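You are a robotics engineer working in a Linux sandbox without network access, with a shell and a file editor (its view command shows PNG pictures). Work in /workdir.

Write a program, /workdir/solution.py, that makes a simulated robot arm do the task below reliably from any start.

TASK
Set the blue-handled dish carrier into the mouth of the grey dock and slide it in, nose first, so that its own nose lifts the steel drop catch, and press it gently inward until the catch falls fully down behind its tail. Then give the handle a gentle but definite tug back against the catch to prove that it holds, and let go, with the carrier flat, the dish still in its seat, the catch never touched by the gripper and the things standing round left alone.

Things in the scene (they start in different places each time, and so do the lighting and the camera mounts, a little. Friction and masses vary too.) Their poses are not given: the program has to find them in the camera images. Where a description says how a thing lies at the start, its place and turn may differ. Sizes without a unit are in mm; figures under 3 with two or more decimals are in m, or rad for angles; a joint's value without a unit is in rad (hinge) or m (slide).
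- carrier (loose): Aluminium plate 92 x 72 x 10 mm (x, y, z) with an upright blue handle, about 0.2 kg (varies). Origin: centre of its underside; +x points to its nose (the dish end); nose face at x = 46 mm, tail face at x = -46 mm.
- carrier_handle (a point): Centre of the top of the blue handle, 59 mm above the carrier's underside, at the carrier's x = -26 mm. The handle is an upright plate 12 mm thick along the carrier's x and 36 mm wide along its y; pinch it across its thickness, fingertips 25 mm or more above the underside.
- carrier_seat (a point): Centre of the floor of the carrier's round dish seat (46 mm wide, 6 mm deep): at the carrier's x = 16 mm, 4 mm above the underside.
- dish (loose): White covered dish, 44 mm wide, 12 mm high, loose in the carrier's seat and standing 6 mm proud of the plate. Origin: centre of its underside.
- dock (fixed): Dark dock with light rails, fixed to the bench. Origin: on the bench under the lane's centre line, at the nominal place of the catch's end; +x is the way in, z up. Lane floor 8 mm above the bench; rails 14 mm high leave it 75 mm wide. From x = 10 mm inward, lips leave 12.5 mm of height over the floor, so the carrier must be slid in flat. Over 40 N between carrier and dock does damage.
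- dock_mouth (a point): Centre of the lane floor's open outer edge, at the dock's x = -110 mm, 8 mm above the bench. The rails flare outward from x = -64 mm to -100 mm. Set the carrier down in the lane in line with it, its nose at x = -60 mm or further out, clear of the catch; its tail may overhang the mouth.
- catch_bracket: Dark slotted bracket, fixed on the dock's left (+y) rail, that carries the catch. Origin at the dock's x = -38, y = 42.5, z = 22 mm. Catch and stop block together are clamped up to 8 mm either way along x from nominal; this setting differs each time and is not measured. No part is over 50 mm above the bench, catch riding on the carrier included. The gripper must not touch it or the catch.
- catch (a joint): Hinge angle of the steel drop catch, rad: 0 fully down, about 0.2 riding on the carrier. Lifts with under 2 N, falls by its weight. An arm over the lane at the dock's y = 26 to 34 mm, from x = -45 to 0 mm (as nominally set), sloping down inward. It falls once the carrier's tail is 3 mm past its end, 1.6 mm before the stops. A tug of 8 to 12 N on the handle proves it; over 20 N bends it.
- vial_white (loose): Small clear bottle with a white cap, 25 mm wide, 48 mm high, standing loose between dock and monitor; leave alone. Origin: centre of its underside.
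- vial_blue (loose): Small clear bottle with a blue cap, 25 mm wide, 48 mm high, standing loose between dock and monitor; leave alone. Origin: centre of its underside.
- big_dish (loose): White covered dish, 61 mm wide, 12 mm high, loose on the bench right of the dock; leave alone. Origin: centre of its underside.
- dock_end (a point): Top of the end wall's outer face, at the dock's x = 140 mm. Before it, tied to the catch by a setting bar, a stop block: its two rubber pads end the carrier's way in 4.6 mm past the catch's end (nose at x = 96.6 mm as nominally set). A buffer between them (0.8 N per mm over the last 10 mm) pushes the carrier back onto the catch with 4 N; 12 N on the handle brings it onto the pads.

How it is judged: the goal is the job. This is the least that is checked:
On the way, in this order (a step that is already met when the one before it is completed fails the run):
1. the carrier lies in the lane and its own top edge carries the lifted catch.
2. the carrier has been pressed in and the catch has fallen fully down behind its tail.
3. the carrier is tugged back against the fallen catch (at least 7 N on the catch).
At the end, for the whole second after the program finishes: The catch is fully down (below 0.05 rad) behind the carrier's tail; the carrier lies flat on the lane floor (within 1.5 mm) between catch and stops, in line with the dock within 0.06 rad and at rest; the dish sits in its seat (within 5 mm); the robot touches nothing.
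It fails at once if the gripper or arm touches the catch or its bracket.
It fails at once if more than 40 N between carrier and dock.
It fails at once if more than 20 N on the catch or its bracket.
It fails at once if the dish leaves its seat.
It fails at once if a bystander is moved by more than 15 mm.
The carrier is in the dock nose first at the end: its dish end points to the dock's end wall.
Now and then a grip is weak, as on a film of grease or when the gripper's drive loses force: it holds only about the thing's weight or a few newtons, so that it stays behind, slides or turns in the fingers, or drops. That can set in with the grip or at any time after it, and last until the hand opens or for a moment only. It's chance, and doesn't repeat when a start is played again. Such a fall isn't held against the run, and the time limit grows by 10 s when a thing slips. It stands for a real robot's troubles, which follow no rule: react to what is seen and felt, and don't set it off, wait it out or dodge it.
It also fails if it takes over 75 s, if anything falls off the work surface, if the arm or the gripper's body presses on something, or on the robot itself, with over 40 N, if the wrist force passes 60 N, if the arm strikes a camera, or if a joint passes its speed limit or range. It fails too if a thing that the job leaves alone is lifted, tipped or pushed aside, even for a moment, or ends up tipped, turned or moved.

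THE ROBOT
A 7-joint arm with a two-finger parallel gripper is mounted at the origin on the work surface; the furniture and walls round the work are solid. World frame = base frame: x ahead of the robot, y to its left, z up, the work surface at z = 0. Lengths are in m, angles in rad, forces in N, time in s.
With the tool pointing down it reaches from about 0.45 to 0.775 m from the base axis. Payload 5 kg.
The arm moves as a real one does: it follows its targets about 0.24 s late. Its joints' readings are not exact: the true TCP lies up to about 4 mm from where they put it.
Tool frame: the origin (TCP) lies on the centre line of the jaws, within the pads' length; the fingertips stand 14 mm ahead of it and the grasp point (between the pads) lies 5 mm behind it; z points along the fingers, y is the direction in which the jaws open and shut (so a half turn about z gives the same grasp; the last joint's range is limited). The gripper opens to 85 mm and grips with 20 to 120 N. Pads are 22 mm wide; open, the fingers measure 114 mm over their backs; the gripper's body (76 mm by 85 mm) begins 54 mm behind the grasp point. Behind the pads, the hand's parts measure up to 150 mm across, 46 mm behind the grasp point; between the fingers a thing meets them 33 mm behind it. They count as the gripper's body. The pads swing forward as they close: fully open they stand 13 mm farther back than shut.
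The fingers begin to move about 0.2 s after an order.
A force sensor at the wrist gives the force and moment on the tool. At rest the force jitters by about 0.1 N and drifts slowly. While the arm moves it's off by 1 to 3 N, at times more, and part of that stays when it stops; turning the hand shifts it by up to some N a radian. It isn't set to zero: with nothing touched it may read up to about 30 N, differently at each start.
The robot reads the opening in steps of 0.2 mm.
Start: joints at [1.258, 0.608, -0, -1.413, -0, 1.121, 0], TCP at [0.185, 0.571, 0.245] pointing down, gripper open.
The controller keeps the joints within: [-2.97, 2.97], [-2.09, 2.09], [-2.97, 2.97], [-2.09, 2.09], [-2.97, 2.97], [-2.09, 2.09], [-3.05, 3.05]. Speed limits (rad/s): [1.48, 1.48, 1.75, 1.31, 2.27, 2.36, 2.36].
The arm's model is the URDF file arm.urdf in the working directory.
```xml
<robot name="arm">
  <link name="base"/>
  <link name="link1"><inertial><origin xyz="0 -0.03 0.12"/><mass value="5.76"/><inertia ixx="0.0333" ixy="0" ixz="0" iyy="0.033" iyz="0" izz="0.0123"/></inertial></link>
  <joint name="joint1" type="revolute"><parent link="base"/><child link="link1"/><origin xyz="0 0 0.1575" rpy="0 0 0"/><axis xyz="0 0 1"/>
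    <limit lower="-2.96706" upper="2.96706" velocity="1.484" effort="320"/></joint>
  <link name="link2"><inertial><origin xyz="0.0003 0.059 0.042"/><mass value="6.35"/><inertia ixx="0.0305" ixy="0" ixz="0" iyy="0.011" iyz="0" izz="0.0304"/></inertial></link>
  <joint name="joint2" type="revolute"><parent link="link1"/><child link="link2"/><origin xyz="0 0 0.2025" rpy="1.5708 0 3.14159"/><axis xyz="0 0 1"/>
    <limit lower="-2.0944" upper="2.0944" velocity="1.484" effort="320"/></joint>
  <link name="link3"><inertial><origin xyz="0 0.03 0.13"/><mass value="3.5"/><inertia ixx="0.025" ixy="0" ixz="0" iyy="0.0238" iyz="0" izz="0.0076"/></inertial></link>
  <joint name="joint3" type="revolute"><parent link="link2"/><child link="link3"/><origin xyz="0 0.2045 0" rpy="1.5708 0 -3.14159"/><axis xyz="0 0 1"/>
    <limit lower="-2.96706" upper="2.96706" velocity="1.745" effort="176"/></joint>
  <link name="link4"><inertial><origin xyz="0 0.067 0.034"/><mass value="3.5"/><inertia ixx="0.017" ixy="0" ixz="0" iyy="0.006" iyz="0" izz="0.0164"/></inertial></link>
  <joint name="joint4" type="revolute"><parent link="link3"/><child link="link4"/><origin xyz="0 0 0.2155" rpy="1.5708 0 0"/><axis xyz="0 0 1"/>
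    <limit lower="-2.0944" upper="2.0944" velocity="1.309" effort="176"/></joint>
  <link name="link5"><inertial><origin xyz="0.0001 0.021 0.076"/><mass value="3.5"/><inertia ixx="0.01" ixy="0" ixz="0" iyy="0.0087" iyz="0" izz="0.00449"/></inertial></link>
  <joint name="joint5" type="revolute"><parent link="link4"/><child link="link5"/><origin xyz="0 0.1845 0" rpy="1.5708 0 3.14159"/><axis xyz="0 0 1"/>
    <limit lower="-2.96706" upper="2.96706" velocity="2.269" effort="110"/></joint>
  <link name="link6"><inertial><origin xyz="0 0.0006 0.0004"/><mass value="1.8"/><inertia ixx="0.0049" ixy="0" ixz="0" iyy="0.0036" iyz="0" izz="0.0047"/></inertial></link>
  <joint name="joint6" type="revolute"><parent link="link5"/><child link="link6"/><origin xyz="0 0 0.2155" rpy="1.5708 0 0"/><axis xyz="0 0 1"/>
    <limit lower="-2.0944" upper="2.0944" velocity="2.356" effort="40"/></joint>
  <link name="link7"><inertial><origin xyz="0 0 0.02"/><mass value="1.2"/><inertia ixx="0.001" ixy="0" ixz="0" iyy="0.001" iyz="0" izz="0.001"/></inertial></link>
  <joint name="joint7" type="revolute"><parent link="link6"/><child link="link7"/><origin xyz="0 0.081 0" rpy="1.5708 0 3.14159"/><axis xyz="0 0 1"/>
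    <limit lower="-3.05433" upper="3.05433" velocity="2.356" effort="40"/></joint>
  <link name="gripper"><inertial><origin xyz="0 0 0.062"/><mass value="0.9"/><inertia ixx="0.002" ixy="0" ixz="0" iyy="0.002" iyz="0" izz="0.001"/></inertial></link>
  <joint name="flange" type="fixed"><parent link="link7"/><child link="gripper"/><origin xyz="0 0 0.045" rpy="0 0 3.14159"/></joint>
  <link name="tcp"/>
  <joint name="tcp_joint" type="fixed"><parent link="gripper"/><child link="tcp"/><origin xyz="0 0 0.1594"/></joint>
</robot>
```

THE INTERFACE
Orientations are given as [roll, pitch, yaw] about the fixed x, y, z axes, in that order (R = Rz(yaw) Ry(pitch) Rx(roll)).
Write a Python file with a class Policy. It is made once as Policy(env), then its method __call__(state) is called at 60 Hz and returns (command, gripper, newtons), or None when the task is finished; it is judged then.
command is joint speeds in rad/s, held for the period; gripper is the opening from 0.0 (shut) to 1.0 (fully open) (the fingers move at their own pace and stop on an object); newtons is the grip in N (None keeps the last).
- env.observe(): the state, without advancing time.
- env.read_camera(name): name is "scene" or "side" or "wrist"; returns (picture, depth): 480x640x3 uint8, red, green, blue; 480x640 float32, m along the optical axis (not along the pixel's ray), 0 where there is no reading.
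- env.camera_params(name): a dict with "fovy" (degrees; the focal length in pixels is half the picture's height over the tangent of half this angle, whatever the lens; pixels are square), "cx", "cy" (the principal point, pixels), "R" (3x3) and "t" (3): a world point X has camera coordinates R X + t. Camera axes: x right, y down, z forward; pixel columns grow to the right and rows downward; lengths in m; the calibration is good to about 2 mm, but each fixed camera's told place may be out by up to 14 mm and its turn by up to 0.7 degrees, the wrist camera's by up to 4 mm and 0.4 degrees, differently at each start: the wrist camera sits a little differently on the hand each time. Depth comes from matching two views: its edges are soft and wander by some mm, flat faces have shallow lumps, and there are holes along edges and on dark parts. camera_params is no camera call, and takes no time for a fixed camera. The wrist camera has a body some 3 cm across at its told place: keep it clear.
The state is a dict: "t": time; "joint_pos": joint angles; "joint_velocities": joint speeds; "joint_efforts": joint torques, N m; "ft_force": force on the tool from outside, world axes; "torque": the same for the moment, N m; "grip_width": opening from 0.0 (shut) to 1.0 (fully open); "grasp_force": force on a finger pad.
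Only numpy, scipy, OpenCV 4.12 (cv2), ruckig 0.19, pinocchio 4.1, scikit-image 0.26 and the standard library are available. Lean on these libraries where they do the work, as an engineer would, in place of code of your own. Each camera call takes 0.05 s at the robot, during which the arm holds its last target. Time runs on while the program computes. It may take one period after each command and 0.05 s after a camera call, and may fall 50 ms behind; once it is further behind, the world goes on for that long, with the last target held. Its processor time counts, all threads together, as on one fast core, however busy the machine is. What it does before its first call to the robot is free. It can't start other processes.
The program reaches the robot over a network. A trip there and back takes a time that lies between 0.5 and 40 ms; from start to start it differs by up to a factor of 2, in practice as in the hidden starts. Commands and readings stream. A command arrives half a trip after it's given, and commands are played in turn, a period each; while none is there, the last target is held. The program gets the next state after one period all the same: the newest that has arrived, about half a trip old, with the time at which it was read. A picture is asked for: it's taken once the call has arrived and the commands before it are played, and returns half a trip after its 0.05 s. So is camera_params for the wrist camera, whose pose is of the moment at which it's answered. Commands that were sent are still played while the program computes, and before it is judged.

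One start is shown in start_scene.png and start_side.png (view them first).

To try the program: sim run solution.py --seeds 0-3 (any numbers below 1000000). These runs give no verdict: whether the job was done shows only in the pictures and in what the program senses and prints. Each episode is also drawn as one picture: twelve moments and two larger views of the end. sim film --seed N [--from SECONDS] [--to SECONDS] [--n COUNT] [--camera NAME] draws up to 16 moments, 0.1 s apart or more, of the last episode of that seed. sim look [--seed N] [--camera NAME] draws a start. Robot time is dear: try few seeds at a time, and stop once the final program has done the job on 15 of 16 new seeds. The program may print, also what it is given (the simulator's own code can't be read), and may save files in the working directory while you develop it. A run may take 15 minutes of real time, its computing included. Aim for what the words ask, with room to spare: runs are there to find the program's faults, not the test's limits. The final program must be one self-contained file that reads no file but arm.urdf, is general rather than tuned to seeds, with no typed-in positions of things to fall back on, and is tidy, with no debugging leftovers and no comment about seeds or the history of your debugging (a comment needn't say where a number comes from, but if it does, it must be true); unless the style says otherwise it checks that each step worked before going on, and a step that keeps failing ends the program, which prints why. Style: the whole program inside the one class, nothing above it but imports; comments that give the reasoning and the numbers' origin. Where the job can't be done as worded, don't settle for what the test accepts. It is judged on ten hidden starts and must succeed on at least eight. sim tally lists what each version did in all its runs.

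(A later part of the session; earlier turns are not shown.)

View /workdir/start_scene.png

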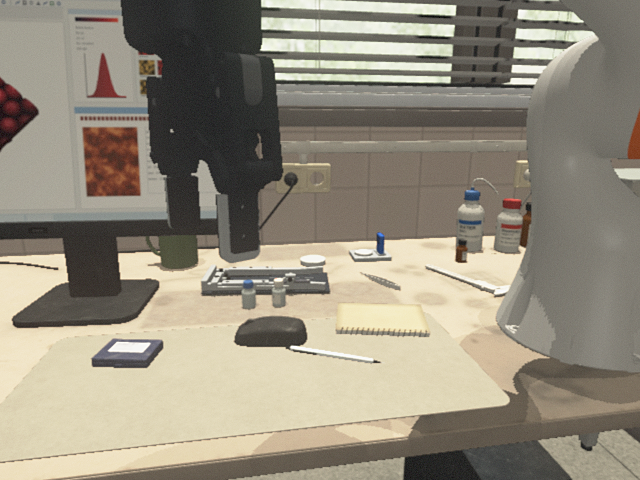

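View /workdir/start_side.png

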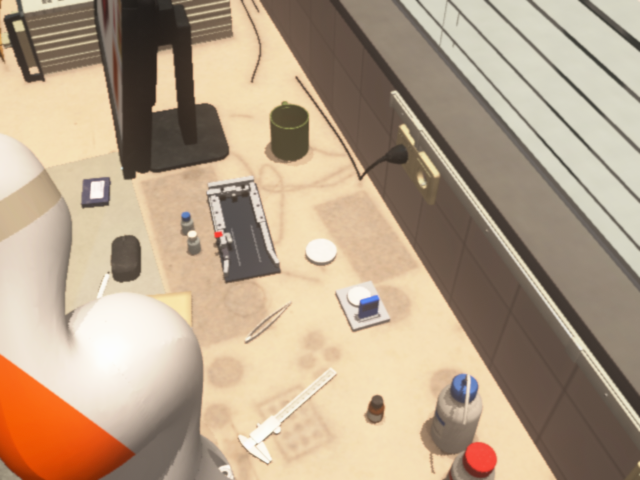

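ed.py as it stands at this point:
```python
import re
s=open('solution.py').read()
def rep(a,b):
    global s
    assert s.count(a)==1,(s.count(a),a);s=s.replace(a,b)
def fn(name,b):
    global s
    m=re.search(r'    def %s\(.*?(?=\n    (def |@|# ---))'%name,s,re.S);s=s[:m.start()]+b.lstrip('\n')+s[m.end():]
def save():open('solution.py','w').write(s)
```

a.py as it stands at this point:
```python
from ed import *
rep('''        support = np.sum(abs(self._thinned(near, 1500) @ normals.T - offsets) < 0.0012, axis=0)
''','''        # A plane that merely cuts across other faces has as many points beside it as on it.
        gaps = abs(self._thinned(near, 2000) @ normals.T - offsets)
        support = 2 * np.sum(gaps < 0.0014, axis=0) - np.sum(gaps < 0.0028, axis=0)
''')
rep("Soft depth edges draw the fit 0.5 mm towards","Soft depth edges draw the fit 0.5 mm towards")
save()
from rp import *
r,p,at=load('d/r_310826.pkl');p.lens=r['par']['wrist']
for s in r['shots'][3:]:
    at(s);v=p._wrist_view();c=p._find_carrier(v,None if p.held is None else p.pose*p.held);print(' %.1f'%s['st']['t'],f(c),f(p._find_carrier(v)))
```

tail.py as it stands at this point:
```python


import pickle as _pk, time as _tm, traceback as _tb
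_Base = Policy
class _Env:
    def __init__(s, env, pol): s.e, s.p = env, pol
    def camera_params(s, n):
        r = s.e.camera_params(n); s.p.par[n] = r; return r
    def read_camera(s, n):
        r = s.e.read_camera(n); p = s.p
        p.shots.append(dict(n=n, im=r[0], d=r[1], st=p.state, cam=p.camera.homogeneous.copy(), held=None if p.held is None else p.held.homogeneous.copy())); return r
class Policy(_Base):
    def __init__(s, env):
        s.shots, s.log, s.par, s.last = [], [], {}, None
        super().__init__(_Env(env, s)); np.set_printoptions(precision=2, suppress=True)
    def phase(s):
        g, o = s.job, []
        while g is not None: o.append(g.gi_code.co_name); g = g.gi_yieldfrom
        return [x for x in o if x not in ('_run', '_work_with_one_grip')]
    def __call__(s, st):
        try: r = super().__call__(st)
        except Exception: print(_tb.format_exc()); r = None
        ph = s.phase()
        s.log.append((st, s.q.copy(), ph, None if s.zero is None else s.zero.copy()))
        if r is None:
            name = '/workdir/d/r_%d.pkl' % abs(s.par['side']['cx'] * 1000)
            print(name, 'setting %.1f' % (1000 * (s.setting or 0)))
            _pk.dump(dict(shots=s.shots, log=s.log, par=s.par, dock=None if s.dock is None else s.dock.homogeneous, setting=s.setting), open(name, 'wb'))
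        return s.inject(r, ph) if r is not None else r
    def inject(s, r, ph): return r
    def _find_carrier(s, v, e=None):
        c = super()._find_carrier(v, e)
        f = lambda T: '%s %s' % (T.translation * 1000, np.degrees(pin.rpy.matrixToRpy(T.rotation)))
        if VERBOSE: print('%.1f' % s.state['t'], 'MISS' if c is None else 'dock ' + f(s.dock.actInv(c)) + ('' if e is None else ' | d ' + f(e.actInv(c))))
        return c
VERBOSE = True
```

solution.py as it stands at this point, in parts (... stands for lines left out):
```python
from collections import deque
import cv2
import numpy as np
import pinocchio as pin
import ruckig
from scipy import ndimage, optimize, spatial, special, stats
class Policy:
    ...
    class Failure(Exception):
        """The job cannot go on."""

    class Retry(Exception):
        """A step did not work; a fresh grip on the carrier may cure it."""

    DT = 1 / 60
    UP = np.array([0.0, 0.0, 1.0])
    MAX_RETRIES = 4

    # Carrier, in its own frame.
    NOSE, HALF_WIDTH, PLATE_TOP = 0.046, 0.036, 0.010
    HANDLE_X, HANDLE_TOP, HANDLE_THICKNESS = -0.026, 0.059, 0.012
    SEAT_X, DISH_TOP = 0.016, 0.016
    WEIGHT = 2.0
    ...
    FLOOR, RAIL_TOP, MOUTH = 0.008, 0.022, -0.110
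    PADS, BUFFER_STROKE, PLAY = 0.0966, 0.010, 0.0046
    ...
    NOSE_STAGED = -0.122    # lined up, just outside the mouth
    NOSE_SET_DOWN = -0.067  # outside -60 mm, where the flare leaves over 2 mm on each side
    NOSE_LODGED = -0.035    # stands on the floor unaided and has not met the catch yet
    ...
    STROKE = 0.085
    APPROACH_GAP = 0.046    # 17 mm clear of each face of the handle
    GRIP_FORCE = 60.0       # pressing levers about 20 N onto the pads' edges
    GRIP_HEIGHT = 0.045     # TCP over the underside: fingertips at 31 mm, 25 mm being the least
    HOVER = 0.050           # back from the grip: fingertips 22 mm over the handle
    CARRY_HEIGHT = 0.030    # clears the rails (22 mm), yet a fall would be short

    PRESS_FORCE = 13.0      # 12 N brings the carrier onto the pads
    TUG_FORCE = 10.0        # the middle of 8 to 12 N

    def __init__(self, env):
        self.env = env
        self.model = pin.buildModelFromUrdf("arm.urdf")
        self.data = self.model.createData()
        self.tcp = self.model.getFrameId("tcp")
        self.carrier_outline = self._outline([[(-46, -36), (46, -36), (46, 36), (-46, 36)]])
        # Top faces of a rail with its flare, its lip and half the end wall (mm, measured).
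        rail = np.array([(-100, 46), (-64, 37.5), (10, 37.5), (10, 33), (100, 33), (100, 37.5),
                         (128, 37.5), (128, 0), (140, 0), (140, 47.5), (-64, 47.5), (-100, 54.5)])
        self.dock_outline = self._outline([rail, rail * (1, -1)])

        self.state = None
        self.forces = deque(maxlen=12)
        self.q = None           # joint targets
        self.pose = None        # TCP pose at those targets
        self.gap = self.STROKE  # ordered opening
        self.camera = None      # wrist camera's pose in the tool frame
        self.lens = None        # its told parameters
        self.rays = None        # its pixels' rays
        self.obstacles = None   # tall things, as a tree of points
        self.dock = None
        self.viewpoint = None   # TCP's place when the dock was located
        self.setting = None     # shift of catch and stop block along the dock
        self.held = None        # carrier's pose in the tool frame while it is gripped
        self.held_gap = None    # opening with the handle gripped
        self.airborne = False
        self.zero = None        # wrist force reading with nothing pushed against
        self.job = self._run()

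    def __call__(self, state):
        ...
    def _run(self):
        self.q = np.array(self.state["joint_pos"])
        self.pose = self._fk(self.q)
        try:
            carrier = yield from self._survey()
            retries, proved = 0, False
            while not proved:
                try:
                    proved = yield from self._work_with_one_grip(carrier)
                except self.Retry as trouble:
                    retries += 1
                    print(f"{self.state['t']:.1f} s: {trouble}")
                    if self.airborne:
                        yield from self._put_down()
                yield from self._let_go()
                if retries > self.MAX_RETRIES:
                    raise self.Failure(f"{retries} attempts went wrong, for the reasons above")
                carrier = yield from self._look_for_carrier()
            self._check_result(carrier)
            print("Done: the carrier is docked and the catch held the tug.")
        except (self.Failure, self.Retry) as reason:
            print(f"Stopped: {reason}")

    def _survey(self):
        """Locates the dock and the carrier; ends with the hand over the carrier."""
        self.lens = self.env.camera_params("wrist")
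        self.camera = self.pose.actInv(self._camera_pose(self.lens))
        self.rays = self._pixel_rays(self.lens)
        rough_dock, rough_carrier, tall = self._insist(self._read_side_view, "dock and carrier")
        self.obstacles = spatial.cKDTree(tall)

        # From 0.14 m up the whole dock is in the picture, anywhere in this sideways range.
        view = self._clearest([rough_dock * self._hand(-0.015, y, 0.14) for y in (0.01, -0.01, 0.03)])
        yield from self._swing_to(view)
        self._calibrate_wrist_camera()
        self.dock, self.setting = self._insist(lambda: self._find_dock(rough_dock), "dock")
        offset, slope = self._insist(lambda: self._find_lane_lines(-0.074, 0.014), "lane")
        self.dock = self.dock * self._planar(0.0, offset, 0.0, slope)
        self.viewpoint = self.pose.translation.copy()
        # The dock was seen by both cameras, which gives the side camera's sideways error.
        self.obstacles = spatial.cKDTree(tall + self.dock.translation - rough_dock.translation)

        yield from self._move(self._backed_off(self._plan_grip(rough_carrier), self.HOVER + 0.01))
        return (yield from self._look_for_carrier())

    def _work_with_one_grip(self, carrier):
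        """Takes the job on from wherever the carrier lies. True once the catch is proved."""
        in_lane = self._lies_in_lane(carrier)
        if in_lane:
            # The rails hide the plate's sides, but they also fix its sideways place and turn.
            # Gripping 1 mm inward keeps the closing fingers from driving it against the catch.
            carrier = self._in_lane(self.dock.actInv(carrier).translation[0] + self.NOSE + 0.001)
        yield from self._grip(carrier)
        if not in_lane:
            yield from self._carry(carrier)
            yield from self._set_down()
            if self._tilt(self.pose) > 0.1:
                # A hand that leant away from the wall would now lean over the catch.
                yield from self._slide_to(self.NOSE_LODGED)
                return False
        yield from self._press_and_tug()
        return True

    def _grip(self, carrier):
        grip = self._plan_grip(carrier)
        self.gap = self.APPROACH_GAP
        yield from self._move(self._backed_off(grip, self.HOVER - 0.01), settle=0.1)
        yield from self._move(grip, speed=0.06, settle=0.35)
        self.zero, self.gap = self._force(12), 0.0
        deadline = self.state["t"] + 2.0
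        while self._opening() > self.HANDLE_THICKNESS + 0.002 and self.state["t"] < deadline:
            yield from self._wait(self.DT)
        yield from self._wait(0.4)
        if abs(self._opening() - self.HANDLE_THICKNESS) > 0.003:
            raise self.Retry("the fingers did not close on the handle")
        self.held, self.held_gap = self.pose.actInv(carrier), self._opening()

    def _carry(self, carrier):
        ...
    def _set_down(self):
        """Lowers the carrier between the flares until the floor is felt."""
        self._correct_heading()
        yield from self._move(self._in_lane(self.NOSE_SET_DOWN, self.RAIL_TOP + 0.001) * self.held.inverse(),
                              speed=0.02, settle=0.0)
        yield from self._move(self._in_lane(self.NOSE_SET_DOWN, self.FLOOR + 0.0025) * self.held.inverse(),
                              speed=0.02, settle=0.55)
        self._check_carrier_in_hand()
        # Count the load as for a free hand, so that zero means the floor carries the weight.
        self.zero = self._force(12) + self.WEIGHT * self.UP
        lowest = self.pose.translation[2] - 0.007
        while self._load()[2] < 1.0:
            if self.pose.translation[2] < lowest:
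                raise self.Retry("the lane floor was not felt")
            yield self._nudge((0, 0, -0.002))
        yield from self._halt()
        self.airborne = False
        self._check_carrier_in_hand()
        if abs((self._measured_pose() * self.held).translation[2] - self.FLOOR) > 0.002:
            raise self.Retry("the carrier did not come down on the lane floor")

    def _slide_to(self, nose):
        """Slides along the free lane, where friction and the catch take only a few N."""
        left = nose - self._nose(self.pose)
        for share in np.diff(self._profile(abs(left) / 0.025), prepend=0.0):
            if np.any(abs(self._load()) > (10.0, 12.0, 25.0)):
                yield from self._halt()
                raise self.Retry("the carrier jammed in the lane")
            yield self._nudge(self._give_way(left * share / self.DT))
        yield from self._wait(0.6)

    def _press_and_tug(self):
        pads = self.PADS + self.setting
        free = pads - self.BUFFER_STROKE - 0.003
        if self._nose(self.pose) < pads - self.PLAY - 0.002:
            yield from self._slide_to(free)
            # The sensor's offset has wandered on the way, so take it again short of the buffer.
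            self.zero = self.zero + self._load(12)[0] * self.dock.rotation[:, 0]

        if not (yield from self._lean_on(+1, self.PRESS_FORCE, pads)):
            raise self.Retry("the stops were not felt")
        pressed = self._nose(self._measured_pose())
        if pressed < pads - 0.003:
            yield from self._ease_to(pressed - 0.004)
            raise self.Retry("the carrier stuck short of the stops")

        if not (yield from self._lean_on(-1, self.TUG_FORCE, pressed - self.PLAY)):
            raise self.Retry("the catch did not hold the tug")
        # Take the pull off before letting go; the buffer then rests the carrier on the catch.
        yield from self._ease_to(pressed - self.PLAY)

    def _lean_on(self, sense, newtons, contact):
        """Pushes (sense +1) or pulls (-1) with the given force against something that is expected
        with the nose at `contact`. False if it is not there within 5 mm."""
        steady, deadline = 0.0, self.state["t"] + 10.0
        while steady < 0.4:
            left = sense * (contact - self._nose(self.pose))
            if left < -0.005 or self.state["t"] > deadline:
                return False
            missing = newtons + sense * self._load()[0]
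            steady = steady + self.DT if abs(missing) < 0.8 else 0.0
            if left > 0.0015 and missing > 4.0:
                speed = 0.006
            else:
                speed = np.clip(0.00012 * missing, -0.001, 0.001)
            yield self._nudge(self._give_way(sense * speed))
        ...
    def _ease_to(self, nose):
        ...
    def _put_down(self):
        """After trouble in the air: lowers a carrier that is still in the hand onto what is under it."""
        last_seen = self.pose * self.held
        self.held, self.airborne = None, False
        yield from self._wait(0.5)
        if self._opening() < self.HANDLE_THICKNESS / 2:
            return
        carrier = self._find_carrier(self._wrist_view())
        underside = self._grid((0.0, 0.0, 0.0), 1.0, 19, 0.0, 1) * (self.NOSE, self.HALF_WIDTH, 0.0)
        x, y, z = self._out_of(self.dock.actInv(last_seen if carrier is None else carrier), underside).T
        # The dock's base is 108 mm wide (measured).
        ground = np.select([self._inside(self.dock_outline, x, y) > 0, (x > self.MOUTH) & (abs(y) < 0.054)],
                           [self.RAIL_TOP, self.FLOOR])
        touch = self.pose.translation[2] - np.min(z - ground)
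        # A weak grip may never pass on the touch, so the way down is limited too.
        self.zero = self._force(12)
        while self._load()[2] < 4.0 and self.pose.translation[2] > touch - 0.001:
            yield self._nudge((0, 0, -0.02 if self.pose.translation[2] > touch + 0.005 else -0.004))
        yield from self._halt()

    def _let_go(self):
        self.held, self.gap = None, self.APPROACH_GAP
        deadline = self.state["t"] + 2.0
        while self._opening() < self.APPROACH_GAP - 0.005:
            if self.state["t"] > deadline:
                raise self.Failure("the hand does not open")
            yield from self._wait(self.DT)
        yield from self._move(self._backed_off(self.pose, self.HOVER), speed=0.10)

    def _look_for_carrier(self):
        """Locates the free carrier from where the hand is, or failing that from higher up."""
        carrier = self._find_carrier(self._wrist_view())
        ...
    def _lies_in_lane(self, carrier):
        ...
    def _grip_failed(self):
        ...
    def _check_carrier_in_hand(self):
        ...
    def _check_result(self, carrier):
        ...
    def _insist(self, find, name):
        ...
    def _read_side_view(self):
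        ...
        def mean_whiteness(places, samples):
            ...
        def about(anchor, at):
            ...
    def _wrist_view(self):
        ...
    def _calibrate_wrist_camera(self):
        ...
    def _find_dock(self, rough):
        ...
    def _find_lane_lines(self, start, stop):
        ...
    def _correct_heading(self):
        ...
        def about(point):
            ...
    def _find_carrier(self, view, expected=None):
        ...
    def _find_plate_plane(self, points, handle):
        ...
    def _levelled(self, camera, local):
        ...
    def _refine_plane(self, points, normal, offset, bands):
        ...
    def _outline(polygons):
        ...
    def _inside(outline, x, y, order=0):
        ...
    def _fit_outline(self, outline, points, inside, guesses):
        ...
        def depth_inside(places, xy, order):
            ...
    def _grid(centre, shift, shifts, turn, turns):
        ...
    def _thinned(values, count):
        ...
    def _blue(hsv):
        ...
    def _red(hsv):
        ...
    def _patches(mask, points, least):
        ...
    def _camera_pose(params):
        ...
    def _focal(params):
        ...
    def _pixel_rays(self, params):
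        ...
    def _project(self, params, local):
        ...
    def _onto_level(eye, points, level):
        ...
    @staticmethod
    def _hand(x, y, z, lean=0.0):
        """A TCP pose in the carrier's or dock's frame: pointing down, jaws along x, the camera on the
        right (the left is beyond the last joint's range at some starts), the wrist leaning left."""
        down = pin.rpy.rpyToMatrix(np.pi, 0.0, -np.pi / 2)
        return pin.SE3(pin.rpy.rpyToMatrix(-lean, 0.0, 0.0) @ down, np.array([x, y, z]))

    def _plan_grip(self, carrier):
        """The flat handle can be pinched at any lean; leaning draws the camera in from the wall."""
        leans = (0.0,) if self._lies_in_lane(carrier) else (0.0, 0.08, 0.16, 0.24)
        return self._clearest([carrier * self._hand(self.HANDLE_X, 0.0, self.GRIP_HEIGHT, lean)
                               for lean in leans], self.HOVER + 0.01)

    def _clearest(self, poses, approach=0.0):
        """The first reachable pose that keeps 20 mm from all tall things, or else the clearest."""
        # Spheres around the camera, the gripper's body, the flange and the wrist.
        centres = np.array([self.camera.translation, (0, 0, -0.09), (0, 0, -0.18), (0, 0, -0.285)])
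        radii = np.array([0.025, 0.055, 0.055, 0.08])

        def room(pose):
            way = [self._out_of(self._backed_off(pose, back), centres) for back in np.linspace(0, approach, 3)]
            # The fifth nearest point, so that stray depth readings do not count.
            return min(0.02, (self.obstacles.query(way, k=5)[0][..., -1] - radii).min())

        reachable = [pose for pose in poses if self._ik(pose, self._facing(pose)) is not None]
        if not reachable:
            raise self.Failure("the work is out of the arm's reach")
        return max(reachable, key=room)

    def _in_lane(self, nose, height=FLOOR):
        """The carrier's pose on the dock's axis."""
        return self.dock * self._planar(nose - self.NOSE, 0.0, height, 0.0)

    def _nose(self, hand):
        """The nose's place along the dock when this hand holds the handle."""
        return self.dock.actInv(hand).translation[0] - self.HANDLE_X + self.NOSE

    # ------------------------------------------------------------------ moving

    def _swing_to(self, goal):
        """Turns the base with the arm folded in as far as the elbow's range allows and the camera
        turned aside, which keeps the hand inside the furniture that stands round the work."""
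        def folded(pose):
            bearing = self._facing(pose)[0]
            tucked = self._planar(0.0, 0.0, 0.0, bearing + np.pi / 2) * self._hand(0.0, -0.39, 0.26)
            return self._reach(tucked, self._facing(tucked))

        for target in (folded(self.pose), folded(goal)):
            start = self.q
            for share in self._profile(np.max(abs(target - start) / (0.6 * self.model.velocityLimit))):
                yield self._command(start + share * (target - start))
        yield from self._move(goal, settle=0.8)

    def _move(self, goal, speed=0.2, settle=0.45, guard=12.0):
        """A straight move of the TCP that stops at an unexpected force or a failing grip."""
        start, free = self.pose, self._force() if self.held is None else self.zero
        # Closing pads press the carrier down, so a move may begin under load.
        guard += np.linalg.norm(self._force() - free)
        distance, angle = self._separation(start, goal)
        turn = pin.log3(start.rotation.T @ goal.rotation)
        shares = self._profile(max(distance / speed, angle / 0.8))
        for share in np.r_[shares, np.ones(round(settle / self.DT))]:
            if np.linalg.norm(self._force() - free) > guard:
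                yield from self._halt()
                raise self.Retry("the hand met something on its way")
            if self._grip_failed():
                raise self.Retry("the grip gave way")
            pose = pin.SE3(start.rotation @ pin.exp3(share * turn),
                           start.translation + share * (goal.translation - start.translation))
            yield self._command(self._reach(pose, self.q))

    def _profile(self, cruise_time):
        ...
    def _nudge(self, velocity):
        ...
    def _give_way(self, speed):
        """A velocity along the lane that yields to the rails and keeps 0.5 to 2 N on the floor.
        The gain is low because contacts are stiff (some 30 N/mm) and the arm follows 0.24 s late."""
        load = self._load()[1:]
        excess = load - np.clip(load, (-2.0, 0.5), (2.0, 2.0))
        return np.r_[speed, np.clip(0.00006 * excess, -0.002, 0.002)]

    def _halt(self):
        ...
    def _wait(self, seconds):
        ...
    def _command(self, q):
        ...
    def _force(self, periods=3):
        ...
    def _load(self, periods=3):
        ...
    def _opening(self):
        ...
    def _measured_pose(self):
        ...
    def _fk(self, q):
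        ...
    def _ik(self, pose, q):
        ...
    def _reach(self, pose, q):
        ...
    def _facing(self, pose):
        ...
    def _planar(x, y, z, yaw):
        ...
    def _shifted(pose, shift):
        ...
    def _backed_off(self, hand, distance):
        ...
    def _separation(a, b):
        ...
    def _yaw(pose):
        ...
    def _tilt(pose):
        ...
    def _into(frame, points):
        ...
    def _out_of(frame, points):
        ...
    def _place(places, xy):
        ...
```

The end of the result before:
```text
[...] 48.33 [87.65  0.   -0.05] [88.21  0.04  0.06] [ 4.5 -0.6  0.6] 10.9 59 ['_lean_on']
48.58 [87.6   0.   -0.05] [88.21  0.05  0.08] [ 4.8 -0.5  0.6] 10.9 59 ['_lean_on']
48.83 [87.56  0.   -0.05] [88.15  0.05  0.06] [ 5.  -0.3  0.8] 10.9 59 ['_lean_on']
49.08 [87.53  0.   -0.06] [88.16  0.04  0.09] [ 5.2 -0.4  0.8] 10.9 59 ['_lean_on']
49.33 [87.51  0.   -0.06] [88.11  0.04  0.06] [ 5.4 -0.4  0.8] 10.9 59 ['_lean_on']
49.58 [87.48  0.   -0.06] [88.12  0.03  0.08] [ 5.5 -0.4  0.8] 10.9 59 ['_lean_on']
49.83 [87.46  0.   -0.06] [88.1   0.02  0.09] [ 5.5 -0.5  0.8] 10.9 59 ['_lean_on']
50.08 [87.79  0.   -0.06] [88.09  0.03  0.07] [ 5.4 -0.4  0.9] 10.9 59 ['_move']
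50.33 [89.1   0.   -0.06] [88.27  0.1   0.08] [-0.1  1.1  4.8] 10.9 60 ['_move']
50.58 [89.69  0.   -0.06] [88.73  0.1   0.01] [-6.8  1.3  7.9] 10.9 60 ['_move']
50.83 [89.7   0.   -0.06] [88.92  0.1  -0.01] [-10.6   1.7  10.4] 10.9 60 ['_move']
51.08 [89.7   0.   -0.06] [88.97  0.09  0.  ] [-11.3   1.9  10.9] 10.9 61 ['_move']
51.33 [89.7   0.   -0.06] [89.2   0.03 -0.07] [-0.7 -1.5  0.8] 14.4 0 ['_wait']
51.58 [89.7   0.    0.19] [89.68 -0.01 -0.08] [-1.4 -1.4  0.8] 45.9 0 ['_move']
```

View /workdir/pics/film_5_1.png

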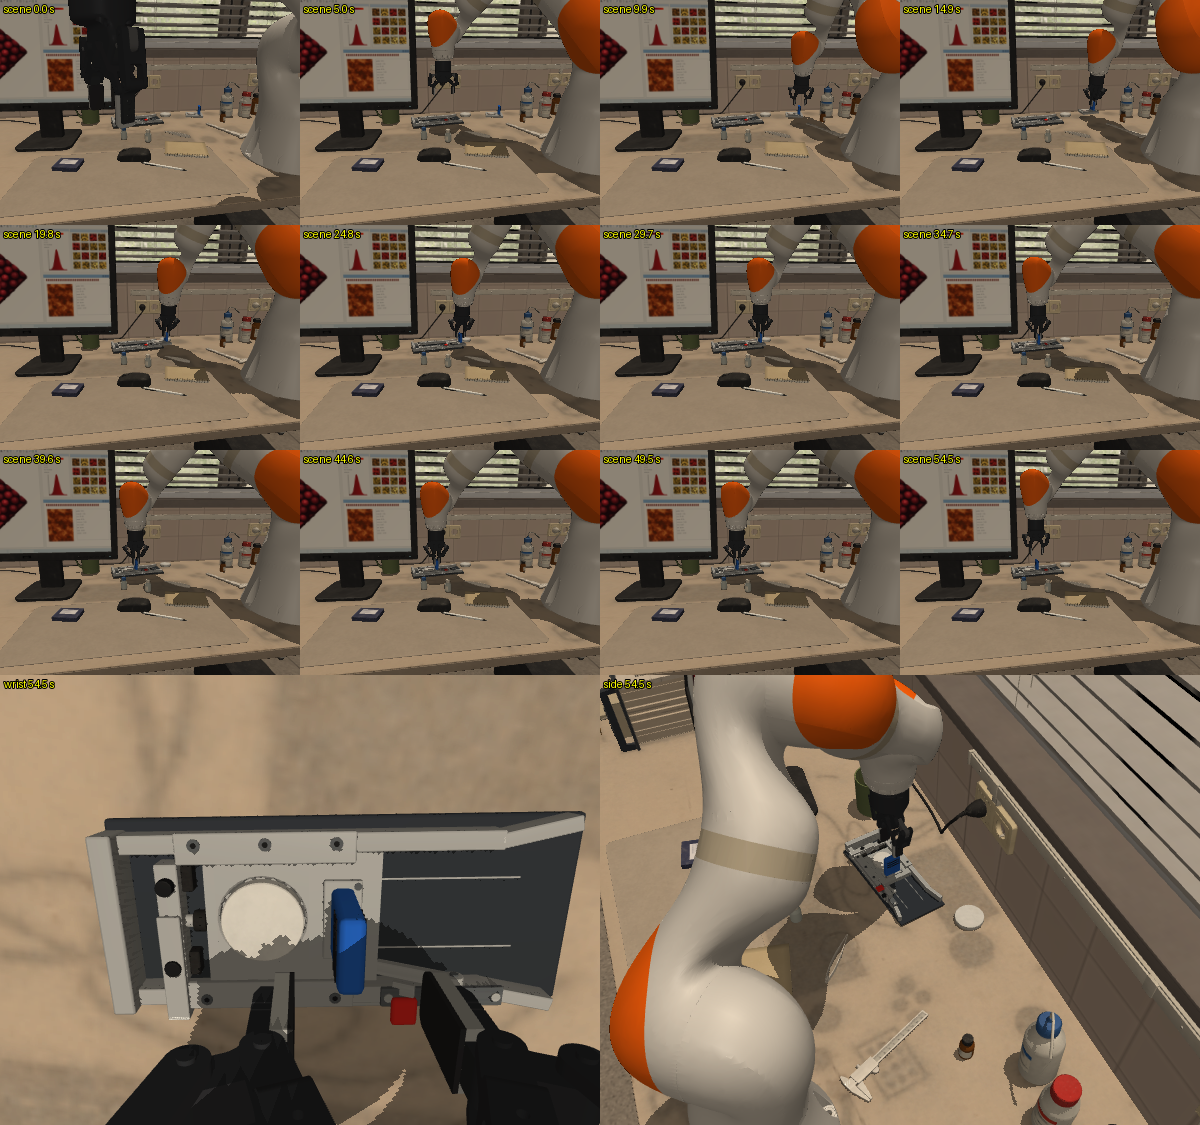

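```bash
cd /workdir; cat > a.py <<'E'
from ed import *
fn('_work_with_one_grip','''
    def _work_with_one_grip(self, carrier):
        """Takes the job on from wherever the carrier lies. True once the catch is proved, False if
        the rest of the way needs the hand at another lean."""
        if self._lies_in_lane(carrier):
            # The rails hide the plate's sides, but they also fix its sideways place and turn.
            # Gripping 1 mm inward keeps the closing fingers from driving it against the catch.
            yield from self._grip(self._in_lane(self.dock.actInv(carrier).translation[0] + self.NOSE + 0.001))
        else:
            yield from self._grip(carrier)
            if not self._within_reach(self._holding(self._in_lane(self.NOSE_SET_DOWN))):
                yield from self._park(carrier)
                return False
            yield from self._carry(carrier, self._route(carrier))
            yield from self._set_down()
            end = self._holding(self._in_lane(self.PADS + self.setting))
            leans_left = self.dock.actInv(end).rotation[1, 2] < -0.04
            if leans_left and self._room(end) < self.ROOM:
                yield from self._slide_to(self.NOSE_LODGED)
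                return False
        yield from self._press_and_tug()
        return True
''')
fn('_carry','''
    def _carry(self, carrier, legs):
        """Lifts the carrier and takes it through the poses, looking at it in the hand after every leg."""
        x, y, z = carrier.translation
        self.airborne = True
        for leg in [self._planar(x, y, max(self.CARRY_HEIGHT, z + 0.01), self._yaw(carrier))] + legs:
            yield from self._move(self._holding(leg), speed=0.10)
            self._check_carrier_in_hand()

    def _park(self, carrier):
        """No one lean suits both the carrier's place and the mouth: sets it down part of the way there."""
        way = self._in_lane(self.NOSE_STAGED, 0.0).translation - carrier.translation
        x, y, _ = carrier.translation + way * min(0.6, 0.09 / np.linalg.norm(way))
        yield from self._carry(carrier, [self._planar(x, y, self.CARRY_HEIGHT, self._yaw(self.dock))])
        yield from self._put_down()
''')
fn('_slide_to','''
    def _slide_to(self, nose):
        """Slides along the free lane, where friction and the catch take only a few N."""
        left = nose - self._nose(self.pose)
        yield from self._unload_floor()
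        for share in np.diff(self._profile(abs(left) / 0.025), prepend=0.0):
            if np.any(abs(self._load()) > (11.0, 12.0, 20.0)):
                yield from self._halt()
                raise self.Retry("the carrier jammed in the lane")
            yield self._nudge(self._give_way(left * share / self.DT))
        yield from self._wait(0.3)

    def _unload_floor(self):
        """Closing pads press the carrier down, and pushed under that load it would wedge on the floor."""
        deadline = self.state["t"] + 2.0
        while self._load()[2] > 2.0 and self.state["t"] < deadline:
            yield self._nudge(self._give_way(0.0))
''')
fn('_press_and_tug','''
    def _press_and_tug(self):
        pads = self.PADS + self.setting
        before_buffer = pads - self.BUFFER_STROKE - 0.001
        if self._nose(self.pose) < before_buffer:
            yield from self._slide_to(before_buffer)
        yield from self._unload_floor()

        if not (yield from self._bear_on(+1, self.PRESS_FORCE, pads)):
            raise self.Retry("the stops were not felt")
        pressed = self._nose(self._measured_pose())
        if pressed < pads - 0.003:
            raise self.Retry("the carrier stuck short of the stops")

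        # Only a fallen catch can stop the carrier on its way back.
        if not (yield from self._bear_on(-1, self.TUG_FORCE, pressed - self.PLAY)):
            raise self.Retry("the catch did not hold the tug")
        tugging = self._load(12)[0]

        # Take the pull off before letting go; the buffer then rests the carrier on the catch.
        deadline = self.state["t"] + 1.5
        while self._load()[0] > 4.0 and self.state["t"] < deadline:
            yield self._nudge(self._give_way(0.002))
        yield from self._open()
        # The free hand in the same place shows how far the sensor's zero had wandered.
        yield from self._wait(0.2)
        self.tug = tugging - self._load(12)[0]
        if self.tug < 8.0:
            raise self.Retry(f"the tug was only {self.tug:.1f} N")
''')
fn('_lean_on','''
    def _bear_on(self, sense, newtons, contact):
        """Pushes (sense +1) or pulls (-1) with the given force for 0.4 s against something that is
        expected with the nose at `contact`. False if it is not there within 6 mm, of which arm and
        fingers give about 3."""
        steady, deadline = 0.0, self.state["t"] + 10.0
        while steady < 0.4:
            left = sense * (contact - self._nose(self.pose))
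            if left < -0.006 or self.state["t"] > deadline:
                return False
            missing = newtons + sense * self._load()[0]
            steady = steady + self.DT if abs(missing) < 0.8 else 0.0
            # On 5 to 8 N/mm (measured) this gain settles in about a second despite the arm's lag.
            speed = 0.006 if left > 0.001 and missing > 3.0 else np.clip(0.00022 * missing, -0.002, 0.002)
            yield self._nudge(self._give_way(sense * speed))
        return True
''')
fn('_ease_to','''
    def _open(self):
        self.held, self.gap = None, self.APPROACH_GAP
        deadline = self.state["t"] + 2.0
        while self._opening() < self.APPROACH_GAP - 0.005:
            if self.state["t"] > deadline:
                raise self.Failure("the hand does not open")
            yield from self._wait(self.DT)
''')
fn('_let_go','''
    def _let_go(self):
        yield from self._open()
        # A hand that was stopped on its way down is above the handle already.
        back = np.clip(0.125 - self.pose.translation[2], 0.0, self.HOVER)
        yield from self._move(self._backed_off(self.pose, back), speed=0.10)
''')
rep('"""After trouble in the air: lowers a carrier that is still in the hand onto what is under it."""','"""Lowers the carrier, if it is still in the hand, onto whatever is under it."""')
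fn('_plan_grip','''
    def _plan_grip(self, carrier):
        """The flat handle can be pinched at any lean. Leaning left draws the camera in from the wall;
        leaning right reaches a mouth close to the base. Takes the least lean that serves the most."""
        in_lane = self._lies_in_lane(carrier)
        mouth = carrier if in_lane else self._in_lane(self.NOSE_SET_DOWN - 0.005)
        end = self._in_lane(self.PADS + self.setting)

        def merit(grip):
            here = self._room(carrier * grip, self.HOVER)
            there = self._room(mouth * grip, self.CARRY_HEIGHT)
            serves_both = self._within_reach(mouth * grip) and min(here, there) > self.ROOM / 4
            return serves_both, min(here, there) if serves_both else here, self._room(end * grip)

        grips = [self._hand(self.HANDLE_X, 0.0, self.GRIP_HEIGHT, 0.06 * step)
                 for step in (0, 1, -1, 2, -2, 3, -3, 4, -4, -5)]
        grips = [grip for grip in grips if self._within_reach(carrier * grip)]
        if not grips:
            raise self.Failure("the carrier is out of the arm's reach")
        return carrier * max(grips, key=merit)

    def _route(self, carrier):
        """The carrier's poses up to the mouth. It joins the dock's axis before going along it, so as
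        to pass beside what stands next to the dock rather than over it."""
        local = self.dock.actInv(carrier)
        nose = local.translation[0] + self.NOSE
        lined_up = abs(local.translation[1]) < 0.01 and abs(self._yaw(local)) < 0.15
        stops = [self.NOSE_SET_DOWN]
        if not lined_up or nose < self.NOSE_STAGED - 0.03:
            stops.insert(0, self.NOSE_STAGED)
        if not lined_up and nose < self.NOSE_STAGED - 0.05:
            stops.insert(0, nose + 0.02)
        return [self._in_lane(stop, self.CARRY_HEIGHT) for stop in stops]
''')
fn('_clearest','''
    def _room(self, hand, back=0.0):
        """Clearance from tall things, up to ROOM, of a hand that may also back off by this much."""
        # Spheres around the camera, the gripper's body, the flange and the wrist.
        centres = np.array([self.camera.translation, (0, 0, -0.09), (0, 0, -0.18), (0, 0, -self.WRIST)])
        radii = np.array([0.025, 0.055, 0.055, 0.08])
        way = [self._out_of(self._backed_off(hand, step), centres) for step in np.linspace(0, back, 3)]
        # The fifth nearest point, so that stray depth readings do not count.
        distances = self.obstacles.query(way, k=5, distance_upper_bound=0.11)[0][..., -1]
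        return min(self.ROOM, (distances - radii).min())

    def _within_reach(self, hand):
        return self._ik(hand, self._facing(hand)) is not None and self._kept_out(hand).isApprox(hand)

    def _kept_out(self, hand):
        """The pose, moved away from the base axis as far as the elbow's range needs."""
        x, y, z = self._backed_off(hand, self.WRIST).translation
        # Flat within 50 mm of the shoulder's height, so that lifting and lowering stay vertical.
        rise = np.clip(abs(z - self.SHOULDER) - 0.05, 0.0, self.LEAST_SPAN)
        lacking = max(0.0, np.sqrt(self.LEAST_SPAN ** 2 - rise ** 2) / np.hypot(x, y) - 1)
        return self._shifted(hand, (lacking * x, lacking * y, 0.0))

    def _holding(self, carrier):
        """The TCP pose that puts the held carrier there."""
        return carrier * self.held.inverse()
''')
rep('''self._clearest([rough_dock * self._hand(-0.015, y, 0.14) for y in (0.01, -0.01, 0.03)])''','''max((rough_dock * self._hand(-0.015, y, 0.14) for y in (0.0, -0.02, 0.02)), key=self._room)''')
rep('''        yield from self._move(self._in_lane(self.NOSE_SET_DOWN, self.RAIL_TOP + 0.001) * self.held.inverse(),
                              speed=0.02, settle=0.0)
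        yield from self._move(self._in_lane(self.NOSE_SET_DOWN, self.FLOOR + 0.0025) * self.held.inverse(),
                              speed=0.02, settle=0.55)
''','''        for height, settle in ((self.RAIL_TOP + 0.002, 0.0), (self.FLOOR + 0.002, 0.55)):
            yield from self._move(self._holding(self._in_lane(self.NOSE_SET_DOWN, height)), 0.02, settle)
''')
rep('''        start, free = self.pose, self._force() if self.held is None else self.zero
''','''        start, goal = self.pose, self._kept_out(goal)
        free = self._force() if self.held is None else self.zero
''')
rep('guard += np','limit = 12.0 + np');rep('free) > guard','free) > limit');rep(', guard=12.0','')
rep('self._command(self._reach(pose, self.q))','self._command(self._reach(self._kept_out(pose), self.q))')
rep('''    PRESS_FORCE = 13.0      # 12 N brings the carrier onto the pads''','''    ROOM = 0.020            # wanted between the hand and wall, monitor or bottles

    # Arm, from its model: the shoulder's height, the wrist's distance behind the TCP, and the span
    # between shoulder and wrist with the elbow 0.03 rad inside its range.
    SHOULDER, WRIST, LEAST_SPAN = 0.36, 0.2854, 0.4225

    PRESS_FORCE = 14.0      # 12 N brings the carrier onto the pads; 2 N more for sensor error''')
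rep('''be short

''','''be short
''')
rep('''        self.job =''','''        self.tug = None         # pull that the catch held
        self.job =''')
rep('''"Done: the carrier is docked and the catch held the tug."''','''f"Done: the carrier is docked and the catch held a tug of {self.tug:.1f} N."''')
rep('''            retries, proved = 0, False
            while not proved:
''','''            for _ in range(self.MAX_GRIPS):
''')
rep('''                    retries += 1
''','''                    proved = False
''')
rep('''                if retries > self.MAX_RETRIES:
                    raise self.Failure(f"{retries} attempts went wrong, for the reasons above")
                carrier = yield from self._look_for_carrier()
''','''                carrier = yield from self._look_for_carrier()
                if proved:
                    break
            else:
                raise self.Failure(f"not done after {self.MAX_GRIPS} grips, for the reasons above")
''')
rep('MAX_RETRIES = 4','MAX_GRIPS = 6')
rep('keeps 0.5 to 2 N on the floor','leaves the weight on the floor');rep('(-2.0, 0.5), (2.0, 2.0)','(-2.0, -0.5), (2.0, 0.5)');rep('0.00006 * excess','0.00008 * excess')
rep('(some 30 N/mm)','(up to 30 N/mm)')
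rep('self.HOVER + 0.01))','self.HOVER))')
save()
E
python3 a.py; sed -i "s/abs(s.par\['side'\]\['cx'\] \* 1000)/(abs(s.par['side']['t'][0]) * 1e6)/; s/^VERBOSE = True/VERBOSE = False/" tail.py
cat >> tail.py <<'E'
_pg = _Base._plan_grip
def _pg2(s, c):
    g = _pg(s, c); print('%.1f lean %.2f room %.0f end %.0f' % (s.state['t'], -c.actInv(g).rotation[1, 2], 1000 * s._room(g, .05), 1000 * s._room(s._in_lane(s.PADS) * c.actInv(g))), s.dock.actInv(c).translation * 1000, np.degrees(pin.rpy.matrixToRpy(s.dock.actInv(c).rotation))); return g
Policy._plan_grip = _pg2
E
cat solution.py tail.py > dev.py; sim run dev.py --seeds 2-4;  sim run dev.py --seeds 15; python3 tr.py 4
```

View /workdir/m.png

```text
seed 2: ran (4.51 s, 0.09 s of it while the program computed)
  peaks (forces smoothed over 0.04 s; joint_speed as a share of its limit): {'wrist_N': 1.95, 'joint_speed': 0.6}
  printed:
    Stopped: a move would be too fast for a joint
    /workdir/d/r_201834.pkl setting 0.0
seed 3: ran (4.33 s, 0.07 s of it while the program computed)
  peaks (forces smoothed over 0.04 s; joint_speed as a share of its limit): {'wrist_N': 1.96, 'joint_speed': 0.6}
  printed:
    Stopped: a move would be too fast for a joint
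    /workdir/d/r_229072.pkl setting 0.0
seed 4: ran (4.15 s)
  peaks (forces smoothed over 0.04 s; joint_speed as a share of its limit): {'wrist_N': 1.95, 'joint_speed': 0.6}
  printed:
    Stopped: a move would be too fast for a joint
    /workdir/d/r_227837.pkl setting 0.0
seed 2 drawn, picture: /workdir/pics/film_8_2.png
seed 3 drawn, picture: /workdir/pics/film_8_3.png
seed 4 drawn, picture: /workdir/pics/film_8_4.png
3 run
seed 15: ran (4.37 s)
  peaks (forces smoothed over 0.04 s; joint_speed as a share of its limit): {'wrist_N': 1.96, 'joint_speed': 0.6}
  printed:
    Stopped: a move would be too fast for a joint
    /workdir/d/r_218386.pkl setting 0.0
seed 15 drawn, picture: /workdir/pics/film_9_15.png
1 run
Traceback (most recent call last):
  File "/workdir/tr.py", line 6, in <module>
    r=pickle.load(open(fn,'rb'));Dk=pin.SE3(r['dock']);L=r['log']
                                    ~~~~~~~^^^^^^^^^^^
Boost.Python.ArgumentError: Python argument types in
    SE3.__init__(SE3, NoneType)
did not match C++ signature:
    __init__(boost::python::api::object, pinocchio::SE3Tpl<double, 0> clone)
    __init__(boost::python::api::object, pinocchio::SE3Tpl<double, 0> clone)
    __init__(_object* self, pinocchio::SE3Tpl<double, 0> clone)
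    __init__(_object* self, Eigen::Matrix<double, 4, 4, 0, 4, 4> array)
    __init__(_object* self, int int)
    __init__(_object* self, Eigen::Quaternion<double, 0> quat, Eigen::Matrix<double, 3, 1, 0, 3, 1> translation)
    __init__(_object* self, Eigen::Matrix<double, 3, 3, 0, 3, 3> rotation, Eigen::Matrix<double, 3, 1, 0, 3, 1> translation)
    __init__(_object* self)
```

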